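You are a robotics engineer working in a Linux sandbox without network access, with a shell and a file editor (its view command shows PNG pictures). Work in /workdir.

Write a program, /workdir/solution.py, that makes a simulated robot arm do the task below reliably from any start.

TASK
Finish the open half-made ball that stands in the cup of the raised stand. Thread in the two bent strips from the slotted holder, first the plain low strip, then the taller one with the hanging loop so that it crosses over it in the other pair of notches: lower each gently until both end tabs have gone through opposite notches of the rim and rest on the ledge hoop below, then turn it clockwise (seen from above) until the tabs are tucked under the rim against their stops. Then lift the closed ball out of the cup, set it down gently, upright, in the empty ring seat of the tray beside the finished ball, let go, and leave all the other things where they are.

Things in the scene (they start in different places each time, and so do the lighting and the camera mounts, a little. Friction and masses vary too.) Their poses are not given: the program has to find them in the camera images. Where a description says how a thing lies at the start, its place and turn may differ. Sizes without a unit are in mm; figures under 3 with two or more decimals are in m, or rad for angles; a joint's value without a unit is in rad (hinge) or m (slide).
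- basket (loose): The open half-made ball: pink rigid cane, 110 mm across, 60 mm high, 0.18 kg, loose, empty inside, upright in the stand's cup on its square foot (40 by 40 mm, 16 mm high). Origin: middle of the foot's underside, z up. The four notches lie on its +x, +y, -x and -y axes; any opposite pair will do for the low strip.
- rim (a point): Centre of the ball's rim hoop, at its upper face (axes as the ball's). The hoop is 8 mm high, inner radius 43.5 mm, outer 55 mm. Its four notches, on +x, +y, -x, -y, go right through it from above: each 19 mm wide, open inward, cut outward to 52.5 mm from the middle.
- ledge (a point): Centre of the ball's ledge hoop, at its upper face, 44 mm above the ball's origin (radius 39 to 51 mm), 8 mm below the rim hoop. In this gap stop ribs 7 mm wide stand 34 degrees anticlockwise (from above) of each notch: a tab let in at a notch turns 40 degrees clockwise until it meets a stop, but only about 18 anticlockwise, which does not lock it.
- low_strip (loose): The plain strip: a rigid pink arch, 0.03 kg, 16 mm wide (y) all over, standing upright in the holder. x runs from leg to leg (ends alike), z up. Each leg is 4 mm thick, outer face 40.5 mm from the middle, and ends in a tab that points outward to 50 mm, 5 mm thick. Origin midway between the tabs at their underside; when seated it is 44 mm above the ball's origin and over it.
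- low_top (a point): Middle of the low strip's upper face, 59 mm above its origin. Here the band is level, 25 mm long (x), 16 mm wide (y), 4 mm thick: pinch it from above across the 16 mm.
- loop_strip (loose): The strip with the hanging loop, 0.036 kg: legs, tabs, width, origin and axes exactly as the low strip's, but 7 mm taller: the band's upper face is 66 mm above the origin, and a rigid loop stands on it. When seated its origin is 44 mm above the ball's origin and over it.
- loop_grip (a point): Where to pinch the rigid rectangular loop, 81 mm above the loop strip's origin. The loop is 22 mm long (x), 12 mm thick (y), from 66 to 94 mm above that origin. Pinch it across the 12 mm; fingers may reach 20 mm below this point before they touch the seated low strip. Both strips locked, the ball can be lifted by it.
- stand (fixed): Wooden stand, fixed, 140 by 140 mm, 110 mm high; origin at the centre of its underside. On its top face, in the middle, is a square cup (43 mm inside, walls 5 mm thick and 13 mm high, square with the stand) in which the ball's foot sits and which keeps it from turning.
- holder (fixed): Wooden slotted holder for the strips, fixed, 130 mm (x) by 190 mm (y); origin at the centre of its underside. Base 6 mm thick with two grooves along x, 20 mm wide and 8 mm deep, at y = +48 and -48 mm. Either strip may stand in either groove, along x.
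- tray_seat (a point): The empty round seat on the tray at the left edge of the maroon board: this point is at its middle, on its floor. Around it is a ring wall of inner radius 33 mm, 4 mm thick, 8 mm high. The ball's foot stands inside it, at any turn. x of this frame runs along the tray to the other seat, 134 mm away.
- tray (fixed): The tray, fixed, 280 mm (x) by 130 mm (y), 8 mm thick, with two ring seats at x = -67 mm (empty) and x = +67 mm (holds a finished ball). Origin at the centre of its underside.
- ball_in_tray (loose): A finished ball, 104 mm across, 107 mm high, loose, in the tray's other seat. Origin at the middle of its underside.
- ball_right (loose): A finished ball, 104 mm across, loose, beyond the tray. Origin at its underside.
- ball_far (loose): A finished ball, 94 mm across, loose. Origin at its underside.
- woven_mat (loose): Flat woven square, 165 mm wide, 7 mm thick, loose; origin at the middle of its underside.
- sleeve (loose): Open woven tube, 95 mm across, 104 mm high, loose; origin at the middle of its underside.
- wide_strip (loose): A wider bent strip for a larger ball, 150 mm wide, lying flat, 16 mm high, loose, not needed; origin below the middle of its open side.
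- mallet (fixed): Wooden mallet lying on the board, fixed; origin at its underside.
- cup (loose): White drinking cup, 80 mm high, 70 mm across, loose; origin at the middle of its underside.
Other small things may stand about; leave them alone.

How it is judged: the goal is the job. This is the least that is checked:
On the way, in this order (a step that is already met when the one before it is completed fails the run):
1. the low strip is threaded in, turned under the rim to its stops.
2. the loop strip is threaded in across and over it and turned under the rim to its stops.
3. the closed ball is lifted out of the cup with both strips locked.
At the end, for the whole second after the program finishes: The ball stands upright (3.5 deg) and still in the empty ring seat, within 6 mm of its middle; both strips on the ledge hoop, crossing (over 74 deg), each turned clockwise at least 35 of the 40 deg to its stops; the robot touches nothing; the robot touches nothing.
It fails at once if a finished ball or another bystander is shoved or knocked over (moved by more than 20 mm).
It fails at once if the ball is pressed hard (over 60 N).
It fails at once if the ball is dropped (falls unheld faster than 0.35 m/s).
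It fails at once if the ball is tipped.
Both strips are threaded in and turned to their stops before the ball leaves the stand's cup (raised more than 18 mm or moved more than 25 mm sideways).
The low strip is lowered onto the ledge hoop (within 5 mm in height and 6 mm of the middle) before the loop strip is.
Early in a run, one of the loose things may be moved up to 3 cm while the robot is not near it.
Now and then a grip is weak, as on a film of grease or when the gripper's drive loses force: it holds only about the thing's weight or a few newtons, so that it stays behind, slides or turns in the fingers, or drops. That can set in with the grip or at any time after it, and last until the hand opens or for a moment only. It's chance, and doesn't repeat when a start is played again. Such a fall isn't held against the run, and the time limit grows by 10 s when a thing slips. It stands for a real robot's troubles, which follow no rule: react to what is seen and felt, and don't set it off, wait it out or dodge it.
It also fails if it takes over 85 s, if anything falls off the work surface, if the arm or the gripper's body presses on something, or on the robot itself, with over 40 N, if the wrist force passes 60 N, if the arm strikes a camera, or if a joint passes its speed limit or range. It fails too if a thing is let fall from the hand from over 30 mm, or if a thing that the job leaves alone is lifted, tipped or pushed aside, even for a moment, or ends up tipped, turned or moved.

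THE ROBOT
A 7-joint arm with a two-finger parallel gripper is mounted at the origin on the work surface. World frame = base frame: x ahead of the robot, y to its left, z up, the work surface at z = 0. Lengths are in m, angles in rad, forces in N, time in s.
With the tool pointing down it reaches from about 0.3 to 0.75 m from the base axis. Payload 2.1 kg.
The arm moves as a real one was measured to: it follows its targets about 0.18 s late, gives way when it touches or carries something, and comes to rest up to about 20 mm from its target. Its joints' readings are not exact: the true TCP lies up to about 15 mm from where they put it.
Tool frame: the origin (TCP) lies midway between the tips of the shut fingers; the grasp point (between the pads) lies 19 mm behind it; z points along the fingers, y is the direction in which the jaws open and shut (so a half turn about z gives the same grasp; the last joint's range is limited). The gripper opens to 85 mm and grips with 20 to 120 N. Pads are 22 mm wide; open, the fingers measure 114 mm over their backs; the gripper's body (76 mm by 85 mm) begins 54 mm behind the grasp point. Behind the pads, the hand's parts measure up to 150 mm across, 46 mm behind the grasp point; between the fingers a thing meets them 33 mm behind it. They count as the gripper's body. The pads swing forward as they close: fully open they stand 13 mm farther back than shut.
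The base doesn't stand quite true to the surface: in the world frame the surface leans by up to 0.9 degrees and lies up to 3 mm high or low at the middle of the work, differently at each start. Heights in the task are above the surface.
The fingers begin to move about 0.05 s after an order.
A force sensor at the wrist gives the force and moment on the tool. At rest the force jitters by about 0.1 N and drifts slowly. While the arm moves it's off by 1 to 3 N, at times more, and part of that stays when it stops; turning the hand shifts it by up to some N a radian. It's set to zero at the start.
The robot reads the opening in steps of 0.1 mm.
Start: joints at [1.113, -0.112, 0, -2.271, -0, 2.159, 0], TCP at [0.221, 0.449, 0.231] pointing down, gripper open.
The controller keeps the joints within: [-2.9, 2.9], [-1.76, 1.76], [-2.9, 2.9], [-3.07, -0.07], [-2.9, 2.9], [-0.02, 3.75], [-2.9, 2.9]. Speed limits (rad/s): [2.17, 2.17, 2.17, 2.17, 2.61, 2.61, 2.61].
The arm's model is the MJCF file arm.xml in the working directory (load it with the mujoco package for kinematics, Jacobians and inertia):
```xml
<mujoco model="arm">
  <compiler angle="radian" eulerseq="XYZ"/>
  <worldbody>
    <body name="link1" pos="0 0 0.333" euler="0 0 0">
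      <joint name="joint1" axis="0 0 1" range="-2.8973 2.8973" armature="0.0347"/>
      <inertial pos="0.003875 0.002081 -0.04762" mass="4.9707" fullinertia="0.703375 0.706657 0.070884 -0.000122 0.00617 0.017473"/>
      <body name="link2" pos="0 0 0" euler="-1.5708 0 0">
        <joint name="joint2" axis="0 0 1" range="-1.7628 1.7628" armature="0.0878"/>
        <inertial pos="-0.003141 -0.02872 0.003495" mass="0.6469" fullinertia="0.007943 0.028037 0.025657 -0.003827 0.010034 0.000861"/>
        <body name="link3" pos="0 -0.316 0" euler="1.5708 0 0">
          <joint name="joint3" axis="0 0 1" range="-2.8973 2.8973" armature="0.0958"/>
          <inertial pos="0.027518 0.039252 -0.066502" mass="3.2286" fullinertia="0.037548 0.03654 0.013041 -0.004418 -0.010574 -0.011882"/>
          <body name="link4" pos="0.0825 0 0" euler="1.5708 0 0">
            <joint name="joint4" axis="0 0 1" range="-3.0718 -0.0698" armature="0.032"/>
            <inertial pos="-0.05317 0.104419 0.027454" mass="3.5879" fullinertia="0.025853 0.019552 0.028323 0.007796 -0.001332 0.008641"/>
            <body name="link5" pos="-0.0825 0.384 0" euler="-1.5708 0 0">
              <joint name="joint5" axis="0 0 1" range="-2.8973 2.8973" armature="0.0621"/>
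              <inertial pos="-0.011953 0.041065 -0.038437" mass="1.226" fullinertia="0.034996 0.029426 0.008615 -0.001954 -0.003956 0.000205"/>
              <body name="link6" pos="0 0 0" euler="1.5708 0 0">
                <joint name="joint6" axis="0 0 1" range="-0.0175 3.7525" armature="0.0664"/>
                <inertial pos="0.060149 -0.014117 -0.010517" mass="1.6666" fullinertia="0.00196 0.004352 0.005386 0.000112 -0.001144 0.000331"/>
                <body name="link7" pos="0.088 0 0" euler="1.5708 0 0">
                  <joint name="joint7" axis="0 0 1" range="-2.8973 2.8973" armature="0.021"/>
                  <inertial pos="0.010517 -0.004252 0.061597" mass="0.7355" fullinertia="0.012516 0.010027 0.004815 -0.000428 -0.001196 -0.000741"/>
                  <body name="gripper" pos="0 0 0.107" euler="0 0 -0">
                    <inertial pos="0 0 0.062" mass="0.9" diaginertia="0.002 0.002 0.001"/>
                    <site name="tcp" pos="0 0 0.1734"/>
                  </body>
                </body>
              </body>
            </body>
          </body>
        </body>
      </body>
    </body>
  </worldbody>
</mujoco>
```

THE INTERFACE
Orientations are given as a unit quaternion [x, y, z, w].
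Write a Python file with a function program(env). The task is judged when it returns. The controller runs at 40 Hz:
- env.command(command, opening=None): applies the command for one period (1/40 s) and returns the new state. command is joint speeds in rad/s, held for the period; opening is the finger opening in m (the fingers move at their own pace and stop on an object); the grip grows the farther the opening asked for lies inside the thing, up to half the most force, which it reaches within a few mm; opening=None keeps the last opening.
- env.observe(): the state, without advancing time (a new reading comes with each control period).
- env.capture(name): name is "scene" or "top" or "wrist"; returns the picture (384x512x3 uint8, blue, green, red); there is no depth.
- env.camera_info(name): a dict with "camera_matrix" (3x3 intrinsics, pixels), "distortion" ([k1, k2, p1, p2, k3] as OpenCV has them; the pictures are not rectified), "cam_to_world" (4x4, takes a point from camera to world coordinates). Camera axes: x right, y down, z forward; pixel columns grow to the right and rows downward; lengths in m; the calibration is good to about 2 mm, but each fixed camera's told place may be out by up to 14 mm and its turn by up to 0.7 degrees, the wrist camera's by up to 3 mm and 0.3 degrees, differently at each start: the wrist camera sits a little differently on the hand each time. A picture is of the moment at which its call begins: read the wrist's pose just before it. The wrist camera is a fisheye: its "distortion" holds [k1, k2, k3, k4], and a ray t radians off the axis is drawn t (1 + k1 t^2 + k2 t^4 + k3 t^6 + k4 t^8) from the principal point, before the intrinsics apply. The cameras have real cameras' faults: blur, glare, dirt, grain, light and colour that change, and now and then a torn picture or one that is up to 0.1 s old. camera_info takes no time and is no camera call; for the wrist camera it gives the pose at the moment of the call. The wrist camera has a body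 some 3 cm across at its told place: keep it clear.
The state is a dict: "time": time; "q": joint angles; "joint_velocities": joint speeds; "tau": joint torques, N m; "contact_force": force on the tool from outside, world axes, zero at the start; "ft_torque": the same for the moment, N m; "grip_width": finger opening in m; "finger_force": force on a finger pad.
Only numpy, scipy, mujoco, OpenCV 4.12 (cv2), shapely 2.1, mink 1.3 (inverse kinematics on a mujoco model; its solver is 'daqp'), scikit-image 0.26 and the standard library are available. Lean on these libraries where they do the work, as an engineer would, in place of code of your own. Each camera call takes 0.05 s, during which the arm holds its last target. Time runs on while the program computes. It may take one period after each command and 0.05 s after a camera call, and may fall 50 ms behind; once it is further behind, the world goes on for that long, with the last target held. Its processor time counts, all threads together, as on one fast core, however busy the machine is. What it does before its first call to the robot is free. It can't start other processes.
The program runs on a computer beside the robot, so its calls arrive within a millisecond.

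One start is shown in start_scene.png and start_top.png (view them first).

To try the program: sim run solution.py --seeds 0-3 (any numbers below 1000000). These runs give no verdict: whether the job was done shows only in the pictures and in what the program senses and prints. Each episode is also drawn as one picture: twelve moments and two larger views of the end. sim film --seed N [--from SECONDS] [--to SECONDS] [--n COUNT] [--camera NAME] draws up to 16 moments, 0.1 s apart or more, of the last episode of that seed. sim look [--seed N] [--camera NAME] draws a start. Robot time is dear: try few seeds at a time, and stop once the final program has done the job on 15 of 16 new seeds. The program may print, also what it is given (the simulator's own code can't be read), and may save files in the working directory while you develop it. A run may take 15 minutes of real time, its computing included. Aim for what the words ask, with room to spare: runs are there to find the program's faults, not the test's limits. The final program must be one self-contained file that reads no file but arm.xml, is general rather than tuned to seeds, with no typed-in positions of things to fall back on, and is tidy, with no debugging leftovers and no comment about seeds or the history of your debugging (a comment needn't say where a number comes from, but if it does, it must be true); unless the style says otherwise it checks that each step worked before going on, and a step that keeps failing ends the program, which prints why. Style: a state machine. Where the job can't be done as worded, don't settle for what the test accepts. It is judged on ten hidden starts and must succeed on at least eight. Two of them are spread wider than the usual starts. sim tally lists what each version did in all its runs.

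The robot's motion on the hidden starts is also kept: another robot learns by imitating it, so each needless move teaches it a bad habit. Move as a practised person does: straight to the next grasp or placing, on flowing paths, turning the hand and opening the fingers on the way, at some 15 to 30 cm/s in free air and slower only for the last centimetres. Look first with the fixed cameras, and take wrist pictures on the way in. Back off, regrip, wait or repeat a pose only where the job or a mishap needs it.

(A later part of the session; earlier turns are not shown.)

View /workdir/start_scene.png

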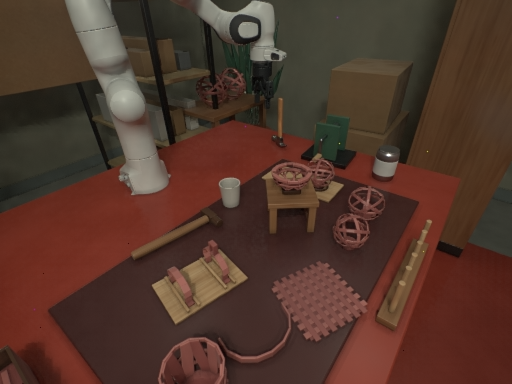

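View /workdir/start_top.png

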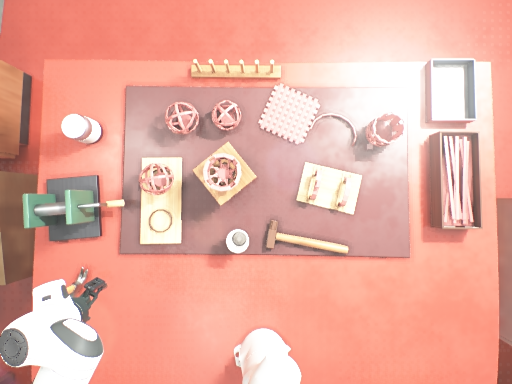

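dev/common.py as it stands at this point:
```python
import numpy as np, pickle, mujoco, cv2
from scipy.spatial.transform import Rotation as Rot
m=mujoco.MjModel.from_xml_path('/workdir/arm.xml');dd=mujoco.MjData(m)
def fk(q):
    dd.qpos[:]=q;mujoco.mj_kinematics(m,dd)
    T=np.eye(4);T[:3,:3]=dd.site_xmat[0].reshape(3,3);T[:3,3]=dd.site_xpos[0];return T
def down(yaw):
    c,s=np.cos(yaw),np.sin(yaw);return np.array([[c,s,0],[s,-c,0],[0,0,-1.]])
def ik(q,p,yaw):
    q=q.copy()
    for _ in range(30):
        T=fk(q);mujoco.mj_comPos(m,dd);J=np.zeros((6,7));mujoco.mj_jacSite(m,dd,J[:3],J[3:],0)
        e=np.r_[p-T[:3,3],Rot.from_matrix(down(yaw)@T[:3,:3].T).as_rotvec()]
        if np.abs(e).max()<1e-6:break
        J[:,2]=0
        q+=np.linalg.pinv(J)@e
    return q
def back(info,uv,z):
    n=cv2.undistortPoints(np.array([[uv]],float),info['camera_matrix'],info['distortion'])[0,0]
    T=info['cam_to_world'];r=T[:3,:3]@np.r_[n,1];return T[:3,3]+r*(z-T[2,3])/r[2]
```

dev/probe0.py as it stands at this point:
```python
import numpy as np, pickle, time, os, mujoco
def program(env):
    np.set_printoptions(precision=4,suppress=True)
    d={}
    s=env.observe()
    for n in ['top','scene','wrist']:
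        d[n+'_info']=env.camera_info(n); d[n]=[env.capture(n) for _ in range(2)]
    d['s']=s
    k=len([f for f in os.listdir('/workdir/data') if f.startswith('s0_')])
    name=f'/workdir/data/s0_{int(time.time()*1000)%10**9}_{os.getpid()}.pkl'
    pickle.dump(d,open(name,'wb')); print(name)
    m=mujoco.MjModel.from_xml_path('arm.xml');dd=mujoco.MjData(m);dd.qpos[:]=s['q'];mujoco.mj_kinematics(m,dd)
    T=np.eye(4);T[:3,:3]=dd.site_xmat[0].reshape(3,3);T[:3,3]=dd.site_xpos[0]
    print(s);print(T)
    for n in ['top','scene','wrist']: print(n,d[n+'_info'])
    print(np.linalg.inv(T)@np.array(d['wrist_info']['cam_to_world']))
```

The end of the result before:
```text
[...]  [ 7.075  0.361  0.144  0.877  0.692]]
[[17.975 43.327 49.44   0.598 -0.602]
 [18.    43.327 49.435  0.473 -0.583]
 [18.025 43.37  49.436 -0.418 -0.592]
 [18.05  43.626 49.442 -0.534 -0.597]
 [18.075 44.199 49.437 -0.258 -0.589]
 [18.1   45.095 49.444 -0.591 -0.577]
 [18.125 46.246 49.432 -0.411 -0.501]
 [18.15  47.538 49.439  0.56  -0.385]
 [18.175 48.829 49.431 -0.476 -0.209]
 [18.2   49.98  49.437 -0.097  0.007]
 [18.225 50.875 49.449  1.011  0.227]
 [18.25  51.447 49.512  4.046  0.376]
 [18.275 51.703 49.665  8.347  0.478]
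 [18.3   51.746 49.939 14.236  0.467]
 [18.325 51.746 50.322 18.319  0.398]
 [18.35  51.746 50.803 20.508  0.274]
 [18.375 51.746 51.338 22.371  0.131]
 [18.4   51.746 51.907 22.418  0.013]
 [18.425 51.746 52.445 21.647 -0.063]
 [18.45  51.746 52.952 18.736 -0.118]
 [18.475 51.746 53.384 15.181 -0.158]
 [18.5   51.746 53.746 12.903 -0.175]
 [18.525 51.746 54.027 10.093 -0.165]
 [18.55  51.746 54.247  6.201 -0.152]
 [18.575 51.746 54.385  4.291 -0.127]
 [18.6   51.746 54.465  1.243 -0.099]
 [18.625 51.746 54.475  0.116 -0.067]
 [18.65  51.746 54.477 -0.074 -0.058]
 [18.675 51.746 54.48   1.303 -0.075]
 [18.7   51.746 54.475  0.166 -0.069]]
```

```bash
cd /workdir; cat > dev/an3.py <<'E'
import sys;sys.path.insert(0,'dev')
from common import *
np.set_printoptions(precision=3,suppress=True,linewidth=200)
log,pics=pickle.load(open('data/p1.pkl','rb'))
t=np.array([s['time'] for _,s in log]);QT=np.array([q for q,_ in log]);Q=np.array([s['q'] for _,s in log]);V=np.array([s['joint_velocities'] for _,s in log]);TAU=np.array([s['tau'] for _,s in log])
G=[];Js=[];Ma=[]
A=np.gradient(V,t,axis=0)
for q,v,a in zip(Q,V,A):
    dd.qpos[:]=q;dd.qvel[:]=v;mujoco.mj_forward(m,dd);G.append(dd.qfrc_bias.copy())
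    J=np.zeros((6,7));mujoco.mj_jac(m,dd,J[:3],J[3:],dd.xpos[m.body('gripper').id],m.body('gripper').id);Js.append(J)
    r=np.zeros(7);mujoco.mj_mulM(m,dd,r,a);Ma.append(r)
G=np.array(G);Js=np.array(Js);Ma=np.array(Ma)
JL=np.einsum('nki,nkj->nij',Js[:,:3],Js[:,:3]);JR=np.einsum('nki,nkj->nij',Js[:,3:],Js[:,3:])
for d in [0,.0125,.025,.0375,.05,.0625]:
    E=np.stack([np.interp(t-d,t,QT[:,j]) for j in range(7)],1)-Q
    cols=[]
    for X in (E,-V):
        for j in range(7): c=np.zeros_like(E);c[:,j]=X[:,j];cols.append(c)
        cols+= [np.einsum('nij,nj->ni',JL,X),np.einsum('nij,nj->ni',JR,X)]
    for j in range(7): c=np.zeros_like(E);c[:,j]=1;cols.append(c)
    X=np.stack([c.ravel() for c in cols],1);y=(TAU-G).ravel()
    c=np.linalg.lstsq(X,y,rcond=1e-7)[0]
    print(d,c[:9],c[9:18],c[18:],(y-X@c).reshape(-1,7).std(0))
for j in range(7):
    mv=np.abs(V[:,j])>.01
    if mv.sum()<10: continue
    X2=np.c_[np.sign(V[:,j]),V[:,j],np.ones(len(t))][mv];y2=(TAU-G-Ma)[mv,j]
    c2=np.linalg.lstsq(X2,y2,rcond=None)[0];print(j,c2,np.std(y2-X2@c2))
E
python dev/an3.py
```

```text
0 [ 17.608  28.251  40.819  24.531 111.398  24.771  12.863 240.247   6.925] [ 3.257  4.665  3.168  5.582  6.758  3.626  2.097 31.751  1.365] [-0.344 -1.096 -0.126  0.579  0.005  0.176 -0.006] [0.165 0.196 0.137 0.199 0.08  0.094 0.169]
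0.0125 [ 20.013  28.82   40.867  25.016 143.168  25.001  13.011 266.199   8.221] [ 3.419  4.884  2.771  5.619  5.194  3.419  1.992 33.224  1.516] [-0.338 -1.067 -0.134  0.566  0.004  0.168 -0.006] [0.147 0.179 0.123 0.169 0.068 0.077 0.138]
0.025 [ 23.381  29.232  41.476  25.269 164.341  25.118  12.804 297.164   9.788] [ 3.662  5.114  2.047  5.61   3.38   3.177  1.824 34.88   1.679] [-0.328 -1.033 -0.147  0.549  0.003  0.158 -0.005] [0.127 0.163 0.106 0.137 0.053 0.061 0.105]
0.0375 [ 27.26   29.608  42.151  25.24  170.365  25.173  12.272 329.621  11.364] [ 3.887  5.322  1.016  5.508  1.646  2.9    1.603 35.986  1.802] [-0.315 -0.999 -0.161  0.531  0.002  0.149 -0.004] [0.108 0.15  0.091 0.106 0.037 0.046 0.072]
0.05 [ 32.718  29.875  43.6    24.893 152.172  25.145  11.329 367.338  13.159] [ 4.212  5.558 -0.45   5.357 -0.268  2.595  1.336 37.035  1.915] [-0.295 -0.96  -0.182  0.509 -0.     0.139 -0.003] [0.093 0.142 0.079 0.075 0.019 0.033 0.038]
0.0625 [ 38.643  30.229  45.059  24.263 106.241  25.121  10.203 404.337  14.795] [ 4.452  5.779 -2.147  5.124 -1.949  2.274  1.062 37.072  1.959] [-0.273 -0.922 -0.203  0.487 -0.002  0.129 -0.002] [0.094 0.141 0.08  0.058 0.007 0.026 0.012]
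0 [ 0.733  0.506 -0.547] 0.17283965238537874
1 [ 1.332 -0.285 -1.706] 0.3006089743541107
2 [0.201 9.16  0.201] 0.04356113068286921
3 [1.008 0.118 0.791] 0.13342828687125333
5 [ 0.585 -0.078  0.022] 0.029112281952053745
6 [0.516 0.049 0.005] 0.040394073003827836
```

```bash
cd /workdir; sim run dev/probe0.py --seeds 2-19 > o.txt; grep -E "^seed|pkl" o.txt | paste - - | awk '{print $2,$NF}' | tr -d : | while read s f; do mv $f data/start_$s.pkl; done; mv data/s0_217974301_1640.pkl data/start_0.pkl; mv data/s0_217975129_1642.pkl data/start_1.pkl; ls data
python -c "
import pickle,cv2,numpy as np
ims=[pickle.load(open(f'data/start_{i}.pkl','rb'))['top'][0][40:290,80:450] for i in range(20)]
cv2.imwrite('m.png',np.vstack([np.hstack(ims[i*4:i*4+4]) for i in range(5)]))
ims=[cv2.resize(pickle.load(open(f'data/start_{i}.pkl','rb'))['wrist'][0],None,fx=.72,fy=.72,interpolation=cv2.INTER_AREA) for i in range(20)]
cv2.imwrite('m2.png',np.vstack([np.hstack(ims[i*4:i*4+4]) for i in range(5)]))"
```

View /workdir/m.png

View /workdir/m2.png

```text
p1.pkl
start_0.pkl
start_1.pkl
start_10.pkl
start_11.pkl
start_12.pkl
start_13.pkl
start_14.pkl
start_15.pkl
start_16.pkl
start_17.pkl
start_18.pkl
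start_19.pkl
start_2.pkl
start_3.pkl
start_4.pkl
start_5.pkl
start_6.pkl
start_7.pkl
start_8.pkl
start_9.pkl
```

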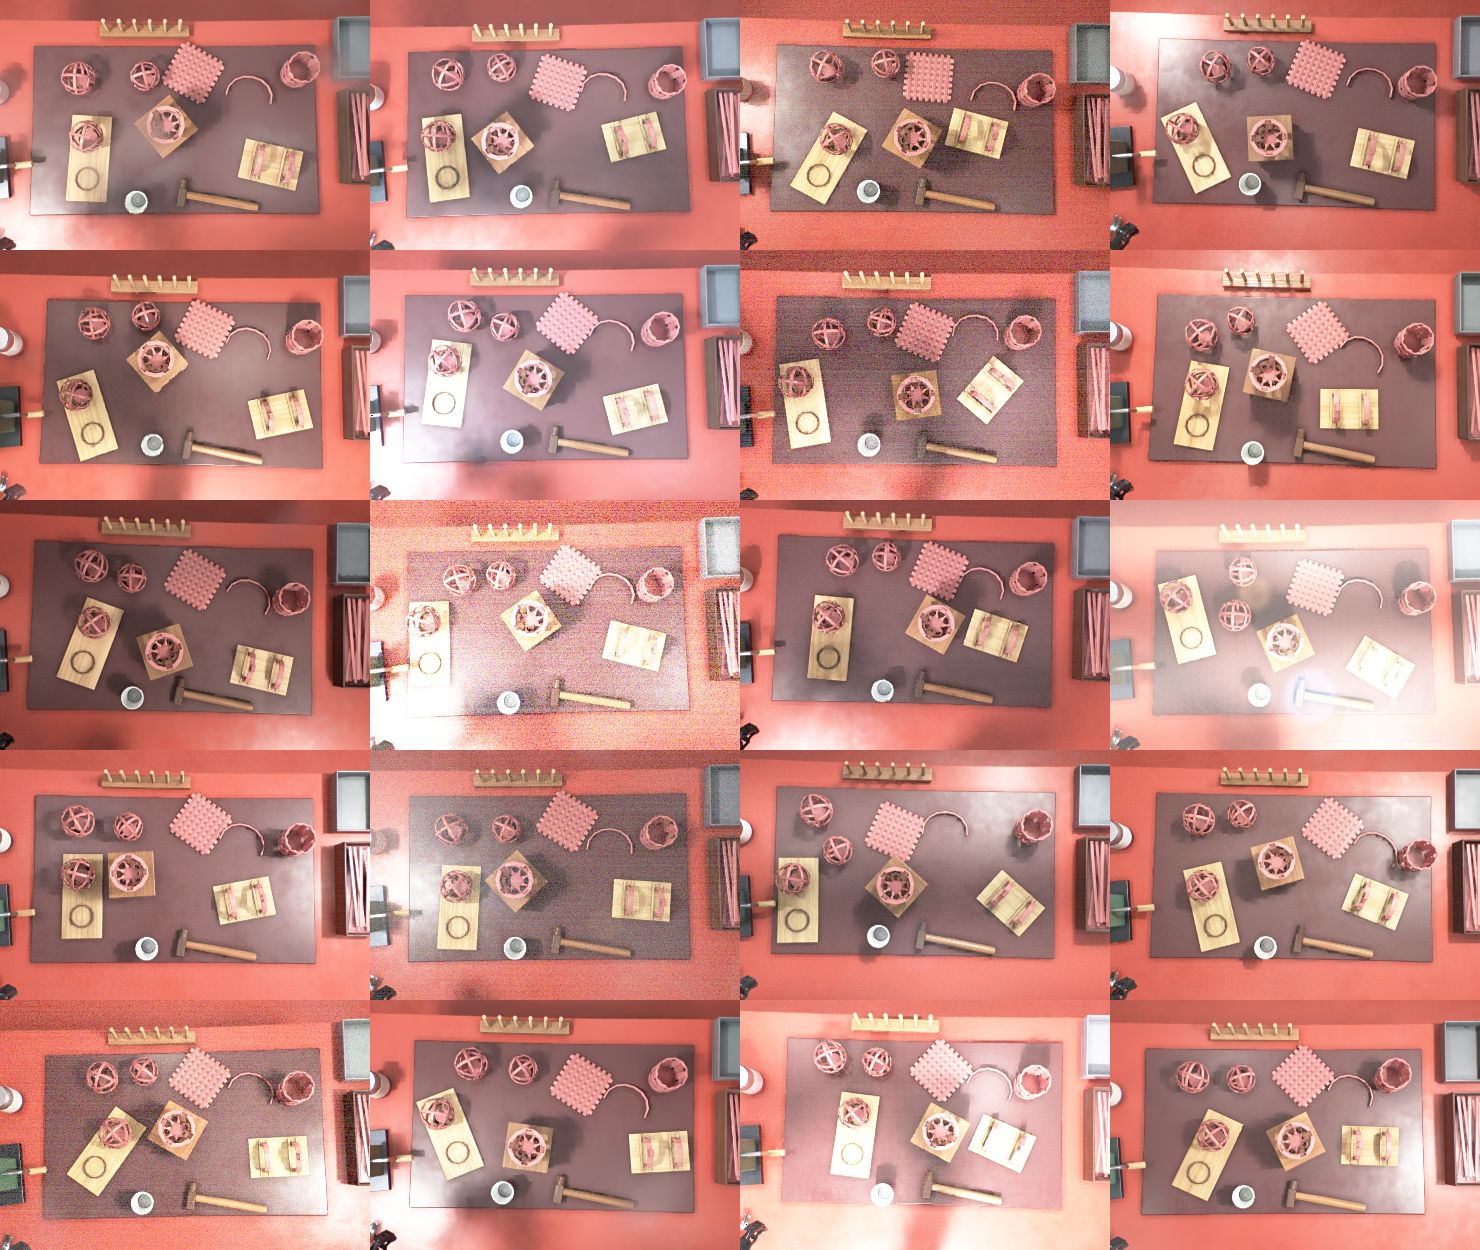

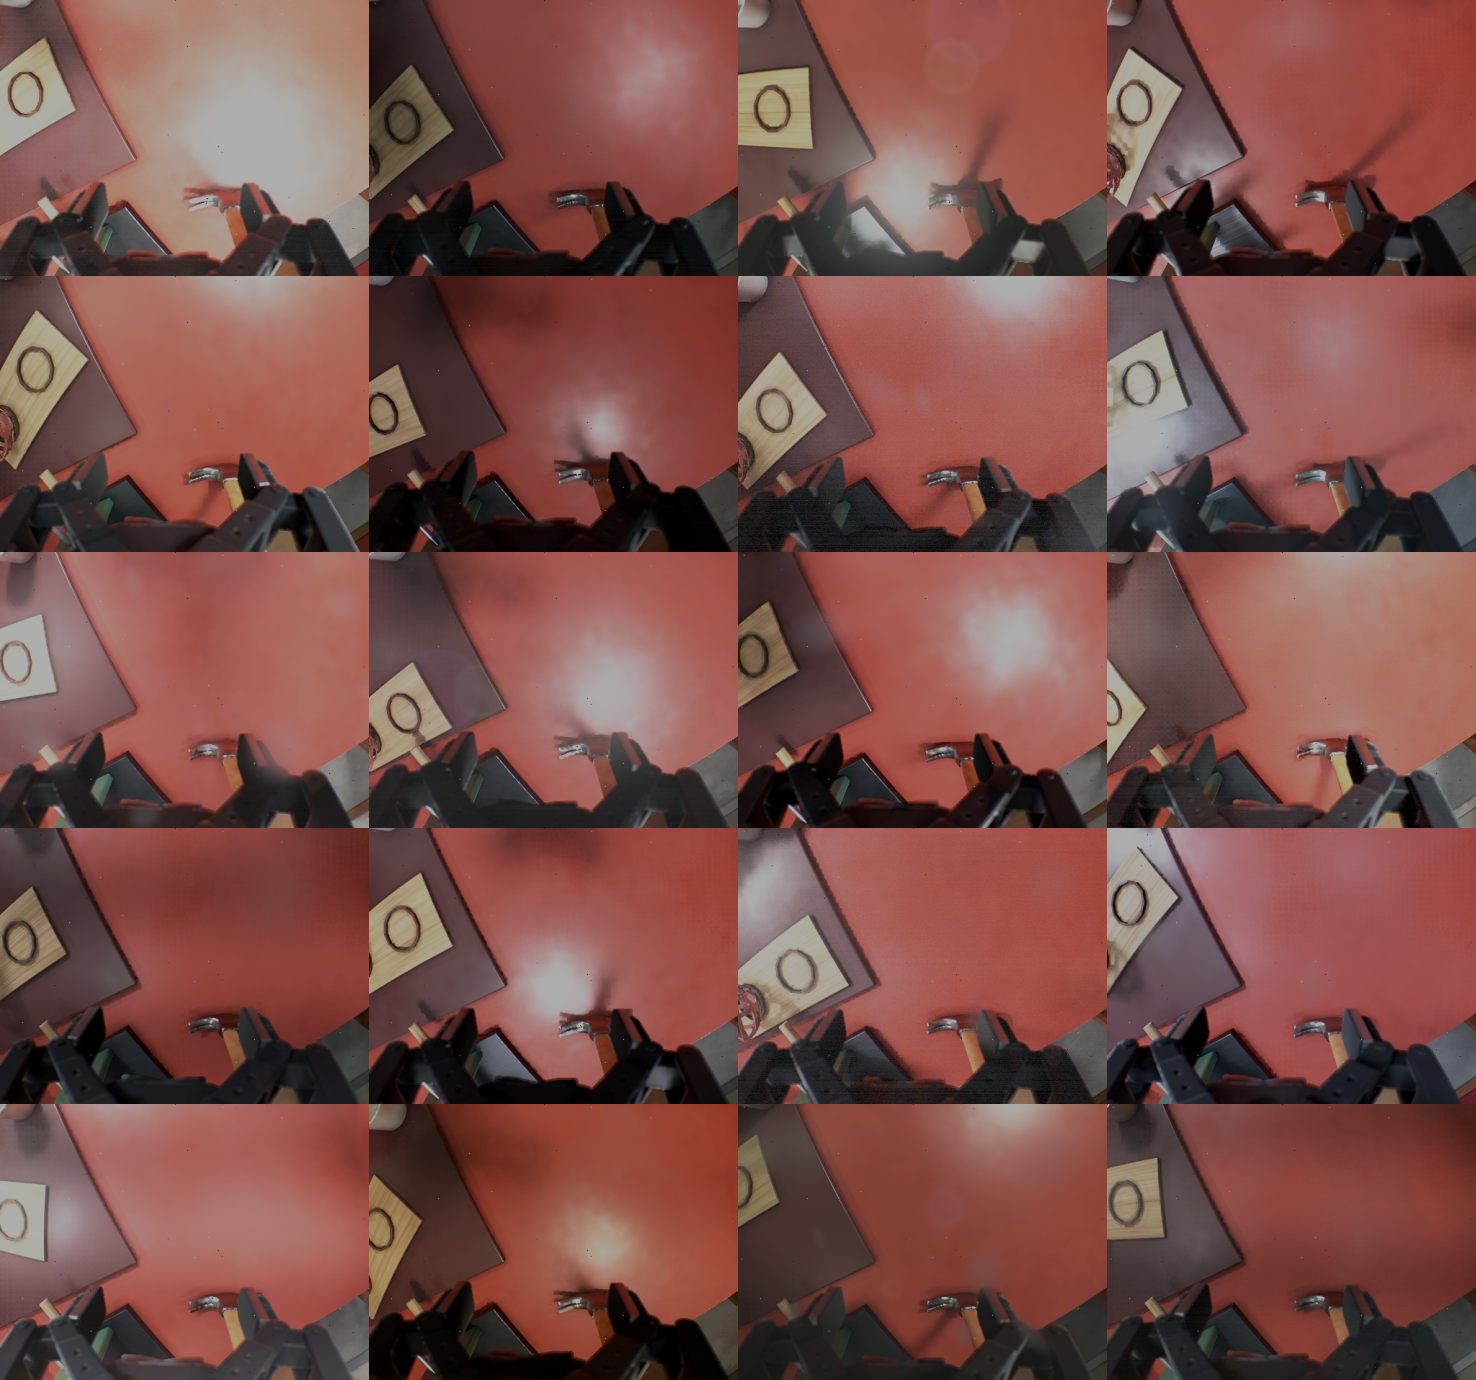

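```bash
cd /workdir; cat > dev/coarse.py <<'E'
import numpy as np, cv2, pickle, time
cv2.setNumThreads(1)
class View:
    def __init__(s,img,info,fisheye):
        s.img=img;s.K=np.array(info['camera_matrix']);s.dist=np.array(info['distortion']);s.T=np.array(info['cam_to_world']);s.fisheye=fisheye
    def project(s,P):
        c=(P-s.T[:3,3])@s.T[:3,:3]
        x,y,z=c[...,0],c[...,1],c[...,2];k=s.dist
        if s.fisheye:
            r=np.hypot(x,y)+1e-12;t=np.arctan2(r,z);t2=t*t
            g=t*(1+t2*(k[0]+t2*(k[1]+t2*(k[2]+t2*k[3]))))/r
        else:
            r2=(x*x+y*y)/(z*z);g=(1+r2*(k[0]+r2*(k[1]+r2*k[4])))/z
        return np.stack([s.K[0,0]*g*x+s.K[0,2],s.K[1,1]*g*y+s.K[1,2]],-1)
def field(view,xs,ys,z):
    X,Y=np.meshgrid(xs,ys);uv=view.project(np.stack([X,Y,np.full_like(X,z)],-1)).astype(np.float32)
    f=cv2.remap(cv2.GaussianBlur(view.img.astype(np.float32),(0,0),.9),uv,None,cv2.INTER_LINEAR,borderMode=cv2.BORDER_REPLICATE)
    gx=cv2.Sobel(f,-1,1,0);gy=cv2.Sobel(f,-1,0,1)
    a=(gx*gx-gy*gy).sum(2);b=(2*gx*gy).sum(2);e=(gx*gx+gy*gy).sum(2)
    n=e+6*np.median(e)
    return cv2.GaussianBlur(np.dstack([a/n,b/n]),(0,0),.7)
def rect(w,h):
    return poly(np.array([[1,1],[-1,1],[-1,-1],[1,-1]])*[w/2,h/2])
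def circ(r,c=(0,0)):
    a=np.arange(24)*np.pi/12;return poly(np.c_[np.cos(a),np.sin(a)]*r+c)
def poly(v):
    out=[]
    for a,b in zip(v,np.roll(v,-1,0)):
        n=max(1,round(np.linalg.norm(b-a)/.003));u=(np.arange(n)[:,None]+.5)/n
        out.append(np.c_[a+(b-a)*u,np.full(n,np.arctan2(*(b-a)[::-1])+np.pi/2)])
    return np.vstack(out)
def search(view,layers,yaws,xs,ys):
    st=xs[1]-xs[0];best=(-1,)
    F=np.dstack([field(view,xs,ys,z) for z,_ in layers]);R=int(max(np.hypot(p[:,0],p[:,1]).max() for _,p in layers)/st)+2
    F=cv2.copyMakeBorder(F,R//2,R//2,R//2,R//2,cv2.BORDER_CONSTANT)
    N=sum(len(p) for _,p in layers);maps=[]
    for yaw in yaws:
        k=np.zeros((2*R+1,2*R+1,F.shape[2]),np.float32);c,s=np.cos(yaw),np.sin(yaw)
        for i,(_,p) in enumerate(layers):
            ij=np.rint(p[:,:2]@[[c,s],[-s,c]]/st).astype(int)+R
            np.add.at(k,(ij[:,1],ij[:,0],2*i),np.cos(2*(p[:,2]+yaw)));np.add.at(k,(ij[:,1],ij[:,0],2*i+1),np.sin(2*(p[:,2]+yaw)))
        maps.append(cv2.matchTemplate(F,k,cv2.TM_CCORR)/N)
    maps=np.array(maps);a,j,i=np.unravel_index(maps.argmax(),maps.shape);o=R-R//2
    mm=maps.max(0);sc=mm[j,i];mm[max(0,j-12):j+13,max(0,i-12):i+13]=0
    return xs[i+o],ys[j+o],yaws[a],sc,mm.max()
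if __name__=='__main__':
  xs=np.arange(.22,.85,.004);ys=np.arange(-.6,.6,.004);ims=[]
  for sd in range(20):
    d=pickle.load(open(f'data/start_{sd}.pkl','rb'));v=View(d['top'][0],d['top_info'],False);t=time.time()
    L={'h':([(.006,np.vstack([rect(.13,.19)]))],np.radians(np.arange(-90,90,4))),
       's':([(.11,rect(.14,.14)),(.17,np.vstack([circ(.055),circ(.042)]))],np.radians(np.arange(-45,45,5))),
       't':([(.008,np.vstack([rect(.28,.13),circ(.039,(-.067,0)),circ(.031,(-.067,0))]))],np.radians(np.arange(-180,180,4)))}
    im=v.img.copy();o=f'{sd} ';res={}
    for n,(l,y) in L.items():
        r=search(v,l,y,xs,ys);res[n]=r;o+=f'{n} {r[0]:.3f} {r[1]:.3f} {np.degrees(r[2]):.0f} ({r[3]:.2f} {r[4]:.2f}) '
        c,s=np.cos(r[2]),np.sin(r[2])
        for z,p in l:
            for u in v.project(np.c_[p[::2,:2]@[[c,s],[-s,c]]+r[:2],np.full(len(p[::2]),z)]): im[int(round(u[1])),int(round(u[0]))]=(255,0,0)
    from shapely import Polygon,Point
    S=res['s'];c,s=np.cos(S[2]),np.sin(S[2]);P=Polygon(np.array([[1,1],[-1,1],[-1,-1],[1,-1]])*.07@[[c,s],[-s,c]]+S[:2]);H=res['h'];T=res['t']
    print(o,round(time.time()-t,2),'strip-stand %.3f seat-stand %.3f'%(min(P.distance(Point(H[0]-k*np.sin(H[2]),H[1]+k*np.cos(H[2]))) for k in(.048,-.048)),P.distance(Point(T[0]-.067*np.cos(T[2]),T[1]-.067*np.sin(T[2])))));ims.append(im[40:290,80:450])
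  cv2.imwrite('m.png',np.vstack([np.hstack(ims[i*4:i*4+4]) for i in range(5)]))
E
python dev/coarse.py
```

View /workdir/m.png

```text
0 h 0.464 -0.316 -14 (0.78 0.66) s 0.588 0.024 40 (0.61 0.35) t 0.492 0.288 -4 (0.76 0.40)  3.53 strip-stand 0.221 seat-stand 0.240
1 h 0.540 -0.272 14 (0.80 0.61) s 0.528 0.156 35 (0.69 0.35) t 0.484 0.364 8 (0.74 0.40)  3.26 strip-stand 0.284 seat-stand 0.156
2 h 0.580 -0.208 -14 (0.80 0.64) s 0.552 0.008 -30 (0.60 0.37) t 0.492 0.292 -28 (0.76 0.43)  3.24 strip-stand 0.075 seat-stand 0.239
3 h 0.484 -0.308 -10 (0.81 0.70) s 0.524 0.068 5 (0.65 0.36) t 0.488 0.324 28 (0.80 0.44)  3.29 strip-stand 0.255 seat-stand 0.162
4 h 0.464 -0.328 14 (0.79 0.69) s 0.628 0.080 40 (0.70 0.36) t 0.460 0.324 20 (0.79 0.46)  3.27 strip-stand 0.311 seat-stand 0.248
5 h 0.464 -0.296 14 (0.85 0.57) s 0.560 0.036 -30 (0.67 0.38) t 0.564 0.332 -8 (0.73 0.44)  3.36 strip-stand 0.231 seat-stand 0.213
6 h 0.548 -0.260 50 (0.78 0.61) s 0.528 -0.012 10 (0.53 0.36) t 0.496 0.364 12 (0.70 0.41)  3.34 strip-stand 0.141 seat-stand 0.304
7 h 0.488 -0.192 2 (0.81 0.69) s 0.580 0.068 -10 (0.66 0.36) t 0.480 0.304 -8 (0.79 0.40)  3.52 strip-stand 0.155 seat-stand 0.197
8 h 0.444 -0.308 -10 (0.78 0.69) s 0.500 0.020 20 (0.69 0.41) t 0.524 0.268 -20 (0.81 0.47)  3.43 strip-stand 0.191 seat-stand 0.198
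9 h 0.532 -0.292 -14 (0.62 0.44) s 0.620 0.056 35 (0.49 0.24) t 0.560 0.400 0 (0.44 0.30)  3.31 strip-stand 0.212 seat-stand 0.286
10 h 0.536 -0.276 -18 (0.83 0.66) s 0.568 -0.064 -30 (0.67 0.33) t 0.516 0.288 -4 (0.78 0.40)  3.3 strip-stand 0.083 seat-stand 0.277
11 h 0.560 0.348 -74 (0.72 0.63) s 0.516 0.020 25 (0.63 0.39) t 0.604 0.360 16 (0.79 0.45)  3.29 strip-stand 0.225 seat-stand 0.229
12 h 0.508 -0.224 10 (0.81 0.62) s 0.588 0.144 5 (0.69 0.42) t 0.524 0.320 0 (0.77 0.47)  3.3 strip-stand 0.246 seat-stand 0.125
13 h 0.512 -0.308 -6 (0.78 0.55) s 0.576 0.108 -45 (0.54 0.33) t 0.492 0.316 -4 (0.66 0.39)  3.3 strip-stand 0.276 seat-stand 0.187
14 h 0.480 -0.316 -42 (0.78 0.60) s 0.524 0.068 -40 (0.64 0.41) t 0.472 0.400 4 (0.76 0.46)  3.3 strip-stand 0.251 seat-stand 0.254
15 h 0.496 -0.276 -22 (0.75 0.65) s 0.612 0.052 15 (0.68 0.38) t 0.472 0.280 16 (0.82 0.45)  3.32 strip-stand 0.204 seat-stand 0.199
16 h 0.480 0.276 54 (0.68 0.62) s 0.576 0.004 -30 (0.62 0.36) t 0.516 0.248 -36 (0.76 0.44)  3.54 strip-stand 0.151 seat-stand 0.208
17 h 0.484 -0.344 6 (0.83 0.60) s 0.492 0.088 -5 (0.63 0.37) t 0.532 0.356 24 (0.77 0.49)  3.45 strip-stand 0.314 seat-stand 0.168
18 h 0.520 -0.260 -22 (0.73 0.64) s 0.544 -0.052 -25 (0.68 0.40) t 0.536 0.236 -4 (0.71 0.37)  3.83 strip-stand 0.081 seat-stand 0.204
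19 h 0.468 0.288 66 (0.72 0.65) s 0.548 -0.024 25 (0.67 0.39) t 0.508 0.268 -24 (0.82 0.46)  3.5 strip-stand 0.211 seat-stand 0.262
```

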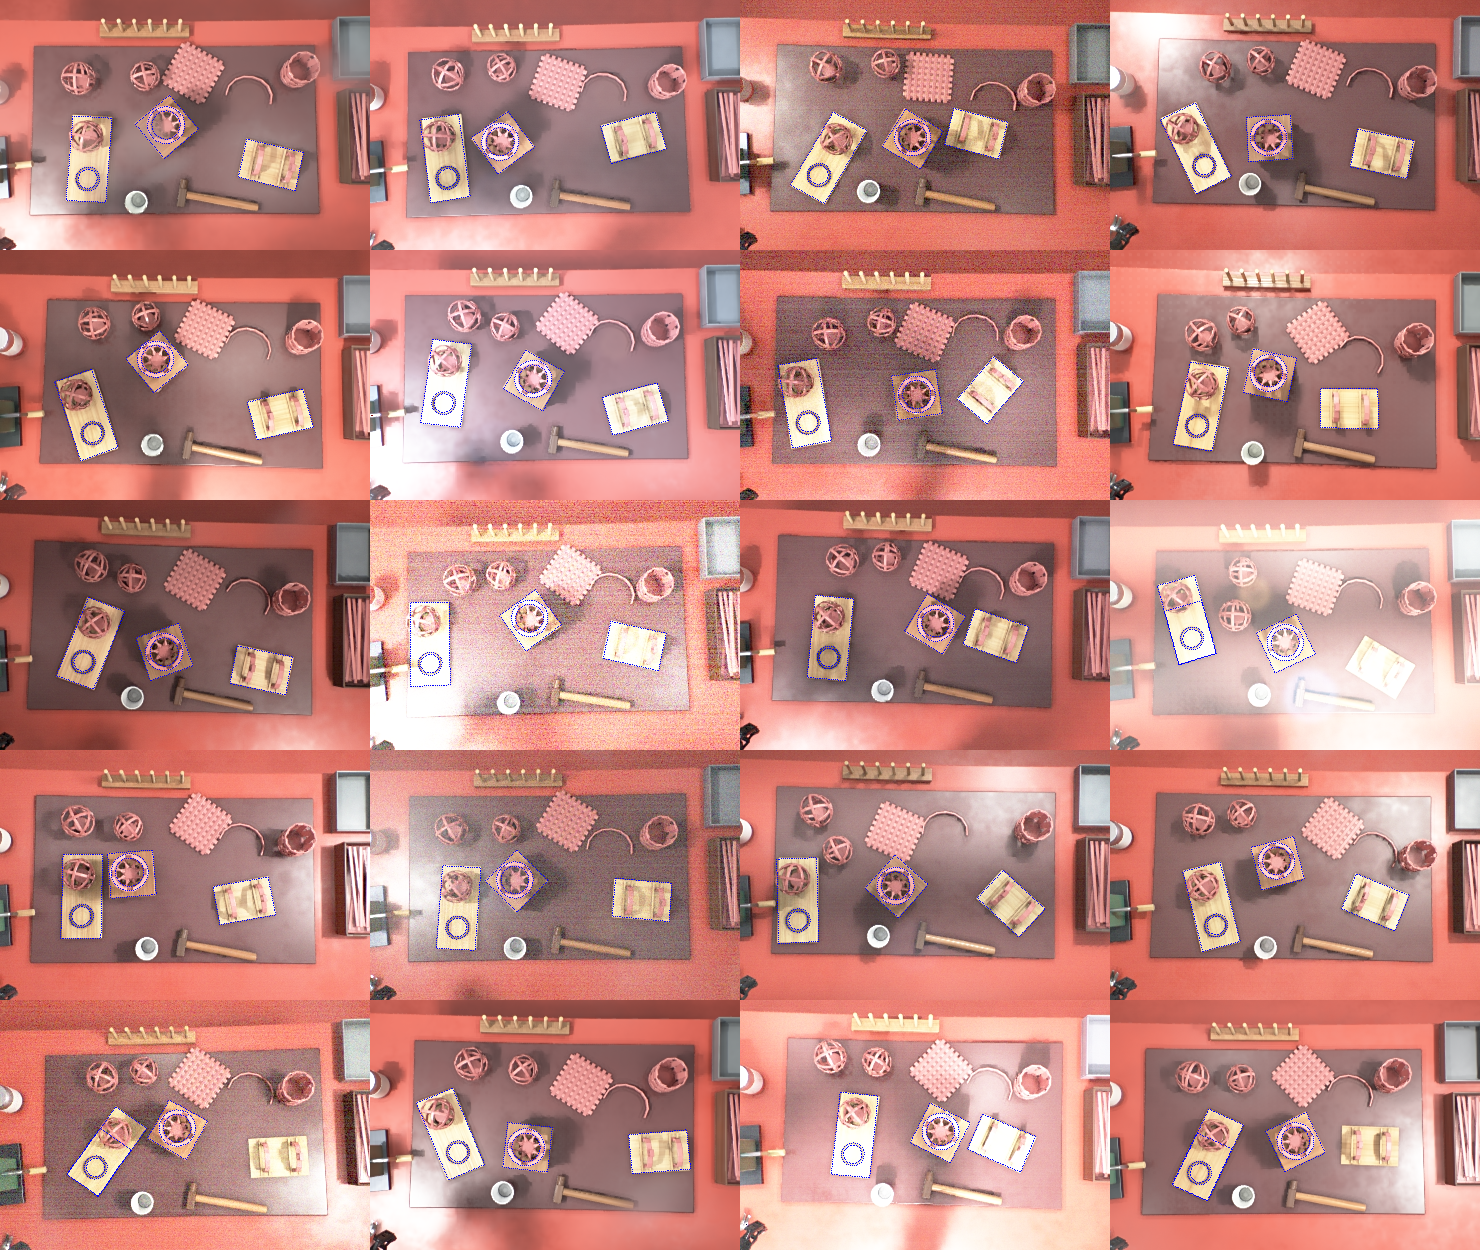

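```bash
cd /workdir; cat > dev/arm.py <<'E'
import numpy as np, mujoco, cv2
from scipy.spatial.transform import Rotation
DT=1/40
def pose(p=(0,0,0),r=(0,0,0)):
    T=np.eye(4);T[:3,:3]=cv2.Rodrigues(np.array(r,float))[0];T[:3,3]=p;return T
FLIP=np.diag([1.,-1,-1,1])
def tool_pose(x):
    return pose(x[:3],(x[3],x[4],0))@pose(r=(0,0,x[5]))@FLIP
def rotvec(R): return cv2.Rodrigues(np.ascontiguousarray(R))[0].ravel()
def ease(u,r=1/3):
    u=min(max(u,0.),1.)
    if u>.5: return 1-ease(1-u)
    return ((u-r/np.pi*np.sin(np.pi*u/r))/2 if u<r else u-r/2)/(1-r)
G=dict(kp=.3,ki=2.,e0=.001,fc=.9,T=.1,kn=.01,v0=.005,lam=4.,pri=1.)
class Arm:
    KQ=np.diag([40.,30,50,25,35,25,10]);DQ=np.diag([4.,6,5,5,3,2,1])
    KX=np.array([400.]*3+[15.]*3);DX=np.array([37.]*3+[2.]*3)
    FRICTION=np.array([.73,1.3,.6,1.0,.6,.585,.516]);DELAY=.09
    def __init__(s,env,model,g=G):
        s.env=env;s.m=model;s.d=mujoco.MjData(model);s.state=env.observe();s.g=g
        s.target=s.state['q'].copy();s.qref=s.target.copy();s.bias=np.zeros(7);s.moves=[];s.dir=np.zeros(7)
        T=s.fk(s.target);s.base=np.r_[T[:3,3],0,0,np.arctan2(T[1,0],T[0,0])];s.log=[]
    def fk(s,q):
        s.d.qpos[:]=q;mujoco.mj_kinematics(s.m,s.d);mujoco.mj_comPos(s.m,s.d)
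        T=np.eye(4);T[:3,:3]=s.d.site_xmat[0].reshape(3,3);T[:3,3]=s.d.site_xpos[0];return T
    def jac(s,p):
        J=np.zeros((6,7));mujoco.mj_jac(s.m,s.d,J[:3],J[3:],p,s.m.nbody-1);return J
    def ik(s,x,q):
        goal=tool_pose(x);q=q.copy();free=[0,1,3,4,5,6]
        for _ in range(6):
            T=s.fk(q);e=np.r_[goal[:3,3]-T[:3,3],rotvec(goal[:3,:3]@T[:3,:3].T)]
            if np.abs(e).max()<2e-6:break
            q[free]+=np.linalg.solve(s.jac(T[:3,3])[:,free],e)
        return q
    def ref(s,t): return s.base+sum(d*ease((t-t0)/T) for d,t0,T in s.moves)
    def goal(s): return s.ref(1e9)
    def add(s,d,T,wait=0.): s.moves.append((np.array(d,float),s.state['time']+s.DELAY+wait,T))
    def step(s,op=None,hold=0.):
        g=s.g;t=s.state['time'];q=s.state['q'];v=s.state['joint_velocities'];h=.04
        s.qref=s.ik(s.ref(t),s.qref);vnow=(s.ik(s.ref(t+.01),s.qref)-s.qref)/.01
        a,b,c=[s.ik(s.ref(t+s.DELAY+hold/2+k*h),s.qref) for k in(-1,0,1)]
        vr=(c-a)/(2*h);ar=(a-2*b+c)/h**2
        T=s.fk(q);J=s.jac(s.d.xpos[-1]);K=s.KQ+J.T*s.KX@J;D=s.DQ+J.T*s.DX@J
        mujoco.mj_makeM(s.m,s.d);Ma=np.zeros(7);mujoco.mj_mulM(s.m,s.d,Ma,ar)
        e=s.qref-q;ep=e+g['T']*(vnow-v)
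        if g['pri']>.5:
            Jp=s.jac(T[:3,3]+.04*T[:3,2])[:3];big=[0,1,3]
            ep[big]=np.linalg.solve(Jp[:,big],Jp@ep)
        drive=np.tanh((vr+g['lam']*ep)/g['v0'])
        s.bias+=DT*(g['ki']*K@np.clip(ep,-.01,.01)+g['kn']*s.FRICTION*np.tanh(ep/g['e0']))
        tau=D@vr+Ma+g['fc']*s.FRICTION*drive+s.bias
        want=b+g['kp']*ep+np.linalg.solve(K,tau)
        cmd=np.clip((want-s.target)/DT,-2,2);s.target=s.target+cmd*DT
        s.state=s.env.command(cmd,op);s.log.append((s.target.copy(),s.state,s.ref(s.state['time']),cmd))
E
cat > dev/tune.py <<'E'
import sys;sys.path.insert(0,'dev')
from arm import *
import collections, multiprocessing as mp
class Fake:
    def __init__(s,seed):
        r=np.random.default_rng(seed);s.r=r
        s.m=mujoco.MjModel.from_xml_path('arm.xml');s.m.opt.gravity[:]=0;s.m.opt.timestep=.0025
        s.m.dof_frictionloss[:]=Arm.FRICTION*r.uniform(.85,1.15,7);s.m.dof_solimp[:,:2]=.9999;s.m.dof_solref[:,0]=.005
        s.d=mujoco.MjData(s.m);s.d.qpos[:]=[1.113,-.112,0,-2.271,0,2.159,0];s.qt=s.d.qpos.copy();s.buf=collections.deque([s.qt.copy()]*26)
        s.b=np.array([.4,1.,.2,.6,.1,.1,.02])*r.normal(size=7)*.7;s.B=r.normal(size=(7,7))*np.array([.2,.7,.1,.4,.05,.05,0])[:,None]*.5;s.q0=s.qt.copy();mujoco.mj_forward(s.m,s.d)
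    def observe(s): return dict(time=s.d.time,q=s.d.qpos+s.r.normal(size=7)*6e-6,joint_velocities=s.d.qvel+s.r.normal(size=7)*7e-4)
    def command(s,c,op=None):
        J=np.zeros((6,7));mujoco.mj_jac(s.m,s.d,J[:3],J[3:],s.d.xpos[-1],s.m.nbody-1);K=Arm.KQ+J.T*Arm.KX@J;D=Arm.DQ+J.T*Arm.DX@J
        b=s.b+s.B@(s.d.qpos-s.q0)
        for _ in range(10):
            s.qt=s.qt+c*.0025;s.buf.append(s.qt);s.d.qfrc_applied[:]=K@(s.buf.popleft()-s.d.qpos)-D@s.d.qvel+b;mujoco.mj_step(s.m,s.d)
        return s.observe()
M=mujoco.MjModel.from_xml_path('arm.xml')
def trial(g,seed,show=False):
    env=Fake(seed);a=Arm(env,M,g);r=np.random.default_rng(seed);errs=[];fast=[]
    def run(T,rec,pic=0):
        t1=a.state['time']+T;k=0
        while a.state['time']<t1:
            k+=1;p=pic and k%pic==0
            a.step(hold=.05*p)
            if p: env.command(np.zeros(7));a.state=env.command(np.zeros(7))
            A=a.fk(a.state['q'])@pose((0,0,.04));B=tool_pose(a.ref(a.state['time']))@pose((0,0,.04))
            e=np.r_[A[:3,3]-B[:3,3],rotvec(A[:3,:3]@B[:3,:3].T)]*1e3;rec.append(e)
            if show and k%3==0: print(round(a.state['time'],2),rec is errs,e.round(2))
    for p in [(.48,-.3,.15),(.56,.05,.26)]:
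        x=np.r_[np.array(p)+r.normal(size=3)*.02,r.normal(size=2)*.01,r.uniform(-.7,.7)];d=x-a.goal();T=np.linalg.norm(d[:3])/.2
        a.add(d,T);run(T-.4,fast,10);a.add([0,0,-.035,0,0,0],1.1);run(.3,fast,5)
        a.add(np.r_[r.normal(size=2)*.002,0,r.normal(size=3)*.005],.4);run(.3,fast,5)
        a.add(np.r_[r.normal(size=2)*.0007,0,0,0,r.normal()*.003],.3);run(.5,fast,5)
        a.add([0,0,-.025,0,0,0],1.2);run(.2,fast);run(1.3,errs)
        a.add([0,0,.12,0,0,0],.9);run(.6,fast)
    errs=np.array(errs);fast=np.array(fast);c=np.array([l[3] for l in a.log])
    return np.r_[np.sqrt((errs**2).mean(0)),np.sqrt((fast[:,:3]**2).mean()),np.abs(np.diff(c,axis=0)).mean()]
def cost(g):
    r=np.mean([trial(g,s) for s in range(5)],0);return r@[1,1,.3,.04,.04,.05,.15,5],r
if __name__=='__main__':
    np.set_printoptions(precision=2,suppress=True,linewidth=200)
    rng=np.random.default_rng(0);best=dict(G,kn=.5);bc,br=cost(best);print(bc,br)
    with mp.Pool(4) as P:
        for it in range(30):
            C=[{k:(rng.integers(2) if rng.random()<.15 else v) if k=='pri' else v*np.exp(rng.normal()*(.08 if k=='fc' else .35)*(rng.random()<.6)) for k,v in best.items()} for _ in range(8)]
            for g,(c,r) in zip(C,P.map(cost,C)):
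                if c<bc: bc,best=c,g;print(it,round(c,3),r,{k:round(float(v),4) for k,v in g.items()},flush=True)
E
export OMP_NUM_THREADS=1 OPENBLAS_NUM_THREADS=1; time python dev/tune.py
```

```text
1.1743605444225895 [0.3  0.25 0.31 0.36 0.51 0.63 0.54 0.08]
0 1.022 [0.2  0.21 0.22 0.34 0.31 0.43 0.52 0.08] {'kp': 0.3135, 'ki': 2.5025, 'e0': 0.001, 'fc': 0.9, 'T': 0.1, 'kn': 0.402, 'v0': 0.0022, 'lam': 2.5863, 'pri': 1.0}
1 0.925 [0.14 0.17 0.2  0.29 0.25 0.52 0.47 0.09] {'kp': 0.4514, 'ki': 3.7429, 'e0': 0.0015, 'fc': 0.9, 'T': 0.1, 'kn': 0.402, 'v0': 0.0021, 'lam': 2.5863, 'pri': 1.0}
1 0.891 [0.15 0.19 0.14 0.26 0.21 0.35 0.49 0.08] {'kp': 0.2653, 'ki': 2.8301, 'e0': 0.001, 'fc': 0.9818, 'T': 0.1, 'kn': 0.2566, 'v0': 0.0022, 'lam': 2.0503, 'pri': 1.0}
2 0.862 [0.13 0.19 0.13 0.24 0.18 0.41 0.51 0.08] {'kp': 0.311, 'ki': 2.805, 'e0': 0.0008, 'fc': 1.0147, 'T': 0.1, 'kn': 0.1743, 'v0': 0.0024, 'lam': 1.8524, 'pri': 1.0}
2 0.857 [0.13 0.14 0.13 0.21 0.23 0.38 0.49 0.09] {'kp': 0.1867, 'ki': 3.7379, 'e0': 0.001, 'fc': 1.0244, 'T': 0.1, 'kn': 0.2566, 'v0': 0.002, 'lam': 2.0503, 'pri': 1.0}
3 0.85 [0.15 0.16 0.15 0.2  0.22 0.37 0.52 0.08] {'kp': 0.1382, 'ki': 3.7379, 'e0': 0.0016, 'fc': 1.0244, 'T': 0.0683, 'kn': 0.3018, 'v0': 0.002, 'lam': 2.119, 'pri': 1.0}
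4 0.823 [0.14 0.14 0.15 0.21 0.24 0.38 0.49 0.08] {'kp': 0.2384, 'ki': 3.8666, 'e0': 0.0016, 'fc': 1.0244, 'T': 0.0683, 'kn': 0.3734, 'v0': 0.002, 'lam': 2.119, 'pri': 1.0}
5 0.812 [0.13 0.14 0.12 0.23 0.2  0.31 0.62 0.08] {'kp': 0.2688, 'ki': 3.5213, 'e0': 0.0016, 'fc': 1.0964, 'T': 0.0488, 'kn': 0.3734, 'v0': 0.002, 'lam': 2.119, 'pri': 1.0}
6 0.802 [0.15 0.15 0.14 0.24 0.21 0.34 0.56 0.07] {'kp': 0.2688, 'ki': 3.5213, 'e0': 0.0021, 'fc': 1.0558, 'T': 0.0399, 'kn': 0.3734, 'v0': 0.002, 'lam': 1.7103, 'pri': 1.0}
7 0.765 [0.1  0.19 0.09 0.25 0.13 0.39 0.53 0.07] {'kp': 0.2251, 'ki': 3.5213, 'e0': 0.0046, 'fc': 1.0558, 'T': 0.0386, 'kn': 0.2486, 'v0': 0.0015, 'lam': 1.5261, 'pri': 0.0}
7 0.763 [0.12 0.15 0.12 0.2  0.18 0.33 0.49 0.07] {'kp': 0.2305, 'ki': 3.5213, 'e0': 0.0021, 'fc': 1.0011, 'T': 0.0604, 'kn': 0.3993, 'v0': 0.0012, 'lam': 1.2237, 'pri': 1.0}
8 0.762 [0.1  0.12 0.13 0.18 0.16 0.29 0.48 0.08] {'kp': 0.2305, 'ki': 4.5203, 'e0': 0.0028, 'fc': 1.0011, 'T': 0.0604, 'kn': 0.3396, 'v0': 0.0012, 'lam': 1.9273, 'pri': 1.0}
8 0.745 [0.09 0.1  0.12 0.17 0.14 0.25 0.49 0.08] {'kp': 0.1899, 'ki': 4.9151, 'e0': 0.0021, 'fc': 1.0011, 'T': 0.0511, 'kn': 0.2438, 'v0': 0.0007, 'lam': 1.5007, 'pri': 1.0}
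9 0.739 [0.08 0.1  0.12 0.16 0.15 0.21 0.48 0.08] {'kp': 0.1899, 'ki': 4.7656, 'e0': 0.0021, 'fc': 0.9827, 'T': 0.055, 'kn': 0.2438, 'v0': 0.0007, 'lam': 1.5007, 'pri': 1.0}
10 0.706 [0.07 0.12 0.09 0.18 0.12 0.21 0.5  0.08] {'kp': 0.1899, 'ki': 4.2688, 'e0': 0.0021, 'fc': 0.9827, 'T': 0.0511, 'kn': 0.1555, 'v0': 0.0007, 'lam': 1.25, 'pri': 1.0}
11 0.697 [0.07 0.12 0.09 0.19 0.13 0.23 0.48 0.08] {'kp': 0.1899, 'ki': 4.7111, 'e0': 0.003, 'fc': 0.9533, 'T': 0.0606, 'kn': 0.1555, 'v0': 0.0005, 'lam': 0.8347, 'pri': 1.0}
13 0.692 [0.07 0.16 0.09 0.19 0.11 0.33 0.47 0.07] {'kp': 0.3279, 'ki': 4.7111, 'e0': 0.004, 'fc': 0.9836, 'T': 0.0481, 'kn': 0.1236, 'v0': 0.0007, 'lam': 0.5493, 'pri': 1.0}
14 0.688 [0.06 0.15 0.08 0.14 0.08 0.22 0.47 0.07] {'kp': 0.3279, 'ki': 4.4456, 'e0': 0.004, 'fc': 0.9712, 'T': 0.0529, 'kn': 0.1236, 'v0': 0.0005, 'lam': 0.5493, 'pri': 1.0}
15 0.682 [0.06 0.15 0.07 0.15 0.08 0.22 0.5  0.07] {'kp': 0.3279, 'ki': 4.1093, 'e0': 0.004, 'fc': 0.9955, 'T': 0.0315, 'kn': 0.1236, 'v0': 0.0004, 'lam': 0.5493, 'pri': 1.0}
15 0.665 [0.06 0.08 0.15 0.14 0.16 0.21 0.46 0.08] {'kp': 0.3279, 'ki': 6.1412, 'e0': 0.004, 'fc': 0.9712, 'T': 0.0448, 'kn': 0.1236, 'v0': 0.0003, 'lam': 0.5493, 'pri': 1.0}
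16 0.655 [0.07 0.11 0.12 0.13 0.13 0.19 0.46 0.07] {'kp': 0.4451, 'ki': 4.9339, 'e0': 0.0026, 'fc': 0.9603, 'T': 0.0363, 'kn': 0.1263, 'v0': 0.0003, 'lam': 0.4642, 'pri': 1.0}
17 0.649 [0.06 0.11 0.11 0.12 0.12 0.17 0.46 0.07] {'kp': 0.4451, 'ki': 4.9339, 'e0': 0.0026, 'fc': 0.9603, 'T': 0.0363, 'kn': 0.1068, 'v0': 0.0003, 'lam': 0.4642, 'pri': 1.0}
18 0.639 [0.05 0.11 0.09 0.12 0.1  0.21 0.43 0.07] {'kp': 0.642, 'ki': 4.6978, 'e0': 0.0026, 'fc': 0.9603, 'T': 0.039, 'kn': 0.1068, 'v0': 0.0003, 'lam': 0.4642, 'pri': 1.0}
20 0.638 [0.07 0.11 0.11 0.17 0.14 0.2  0.48 0.07] {'kp': 0.655, 'ki': 4.1296, 'e0': 0.0013, 'fc': 0.9243, 'T': 0.0161, 'kn': 0.058, 'v0': 0.0003, 'lam': 0.5846, 'pri': 1.0}
20 0.637 [0.05 0.1  0.08 0.13 0.1  0.23 0.43 0.08] {'kp': 0.8178, 'ki': 4.6978, 'e0': 0.0024, 'fc': 0.9603, 'T': 0.039, 'kn': 0.0611, 'v0': 0.0003, 'lam': 0.4642, 'pri': 1.0}
23 0.632 [0.05 0.1  0.1  0.12 0.11 0.23 0.42 0.07] {'kp': 0.7398, 'ki': 5.1479, 'e0': 0.0035, 'fc': 0.9603, 'T': 0.0397, 'kn': 0.0845, 'v0': 0.0003, 'lam': 0.4586, 'pri': 1.0}
26 0.631 [0.05 0.1  0.1  0.12 0.11 0.23 0.42 0.07] {'kp': 0.7683, 'ki': 5.1523, 'e0': 0.0025, 'fc': 0.9603, 'T': 0.0397, 'kn': 0.0785, 'v0': 0.0003, 'lam': 0.4733, 'pri': 1.0}

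real	7m15.027s
user	27m18.664s
sys	0m0.624s
```

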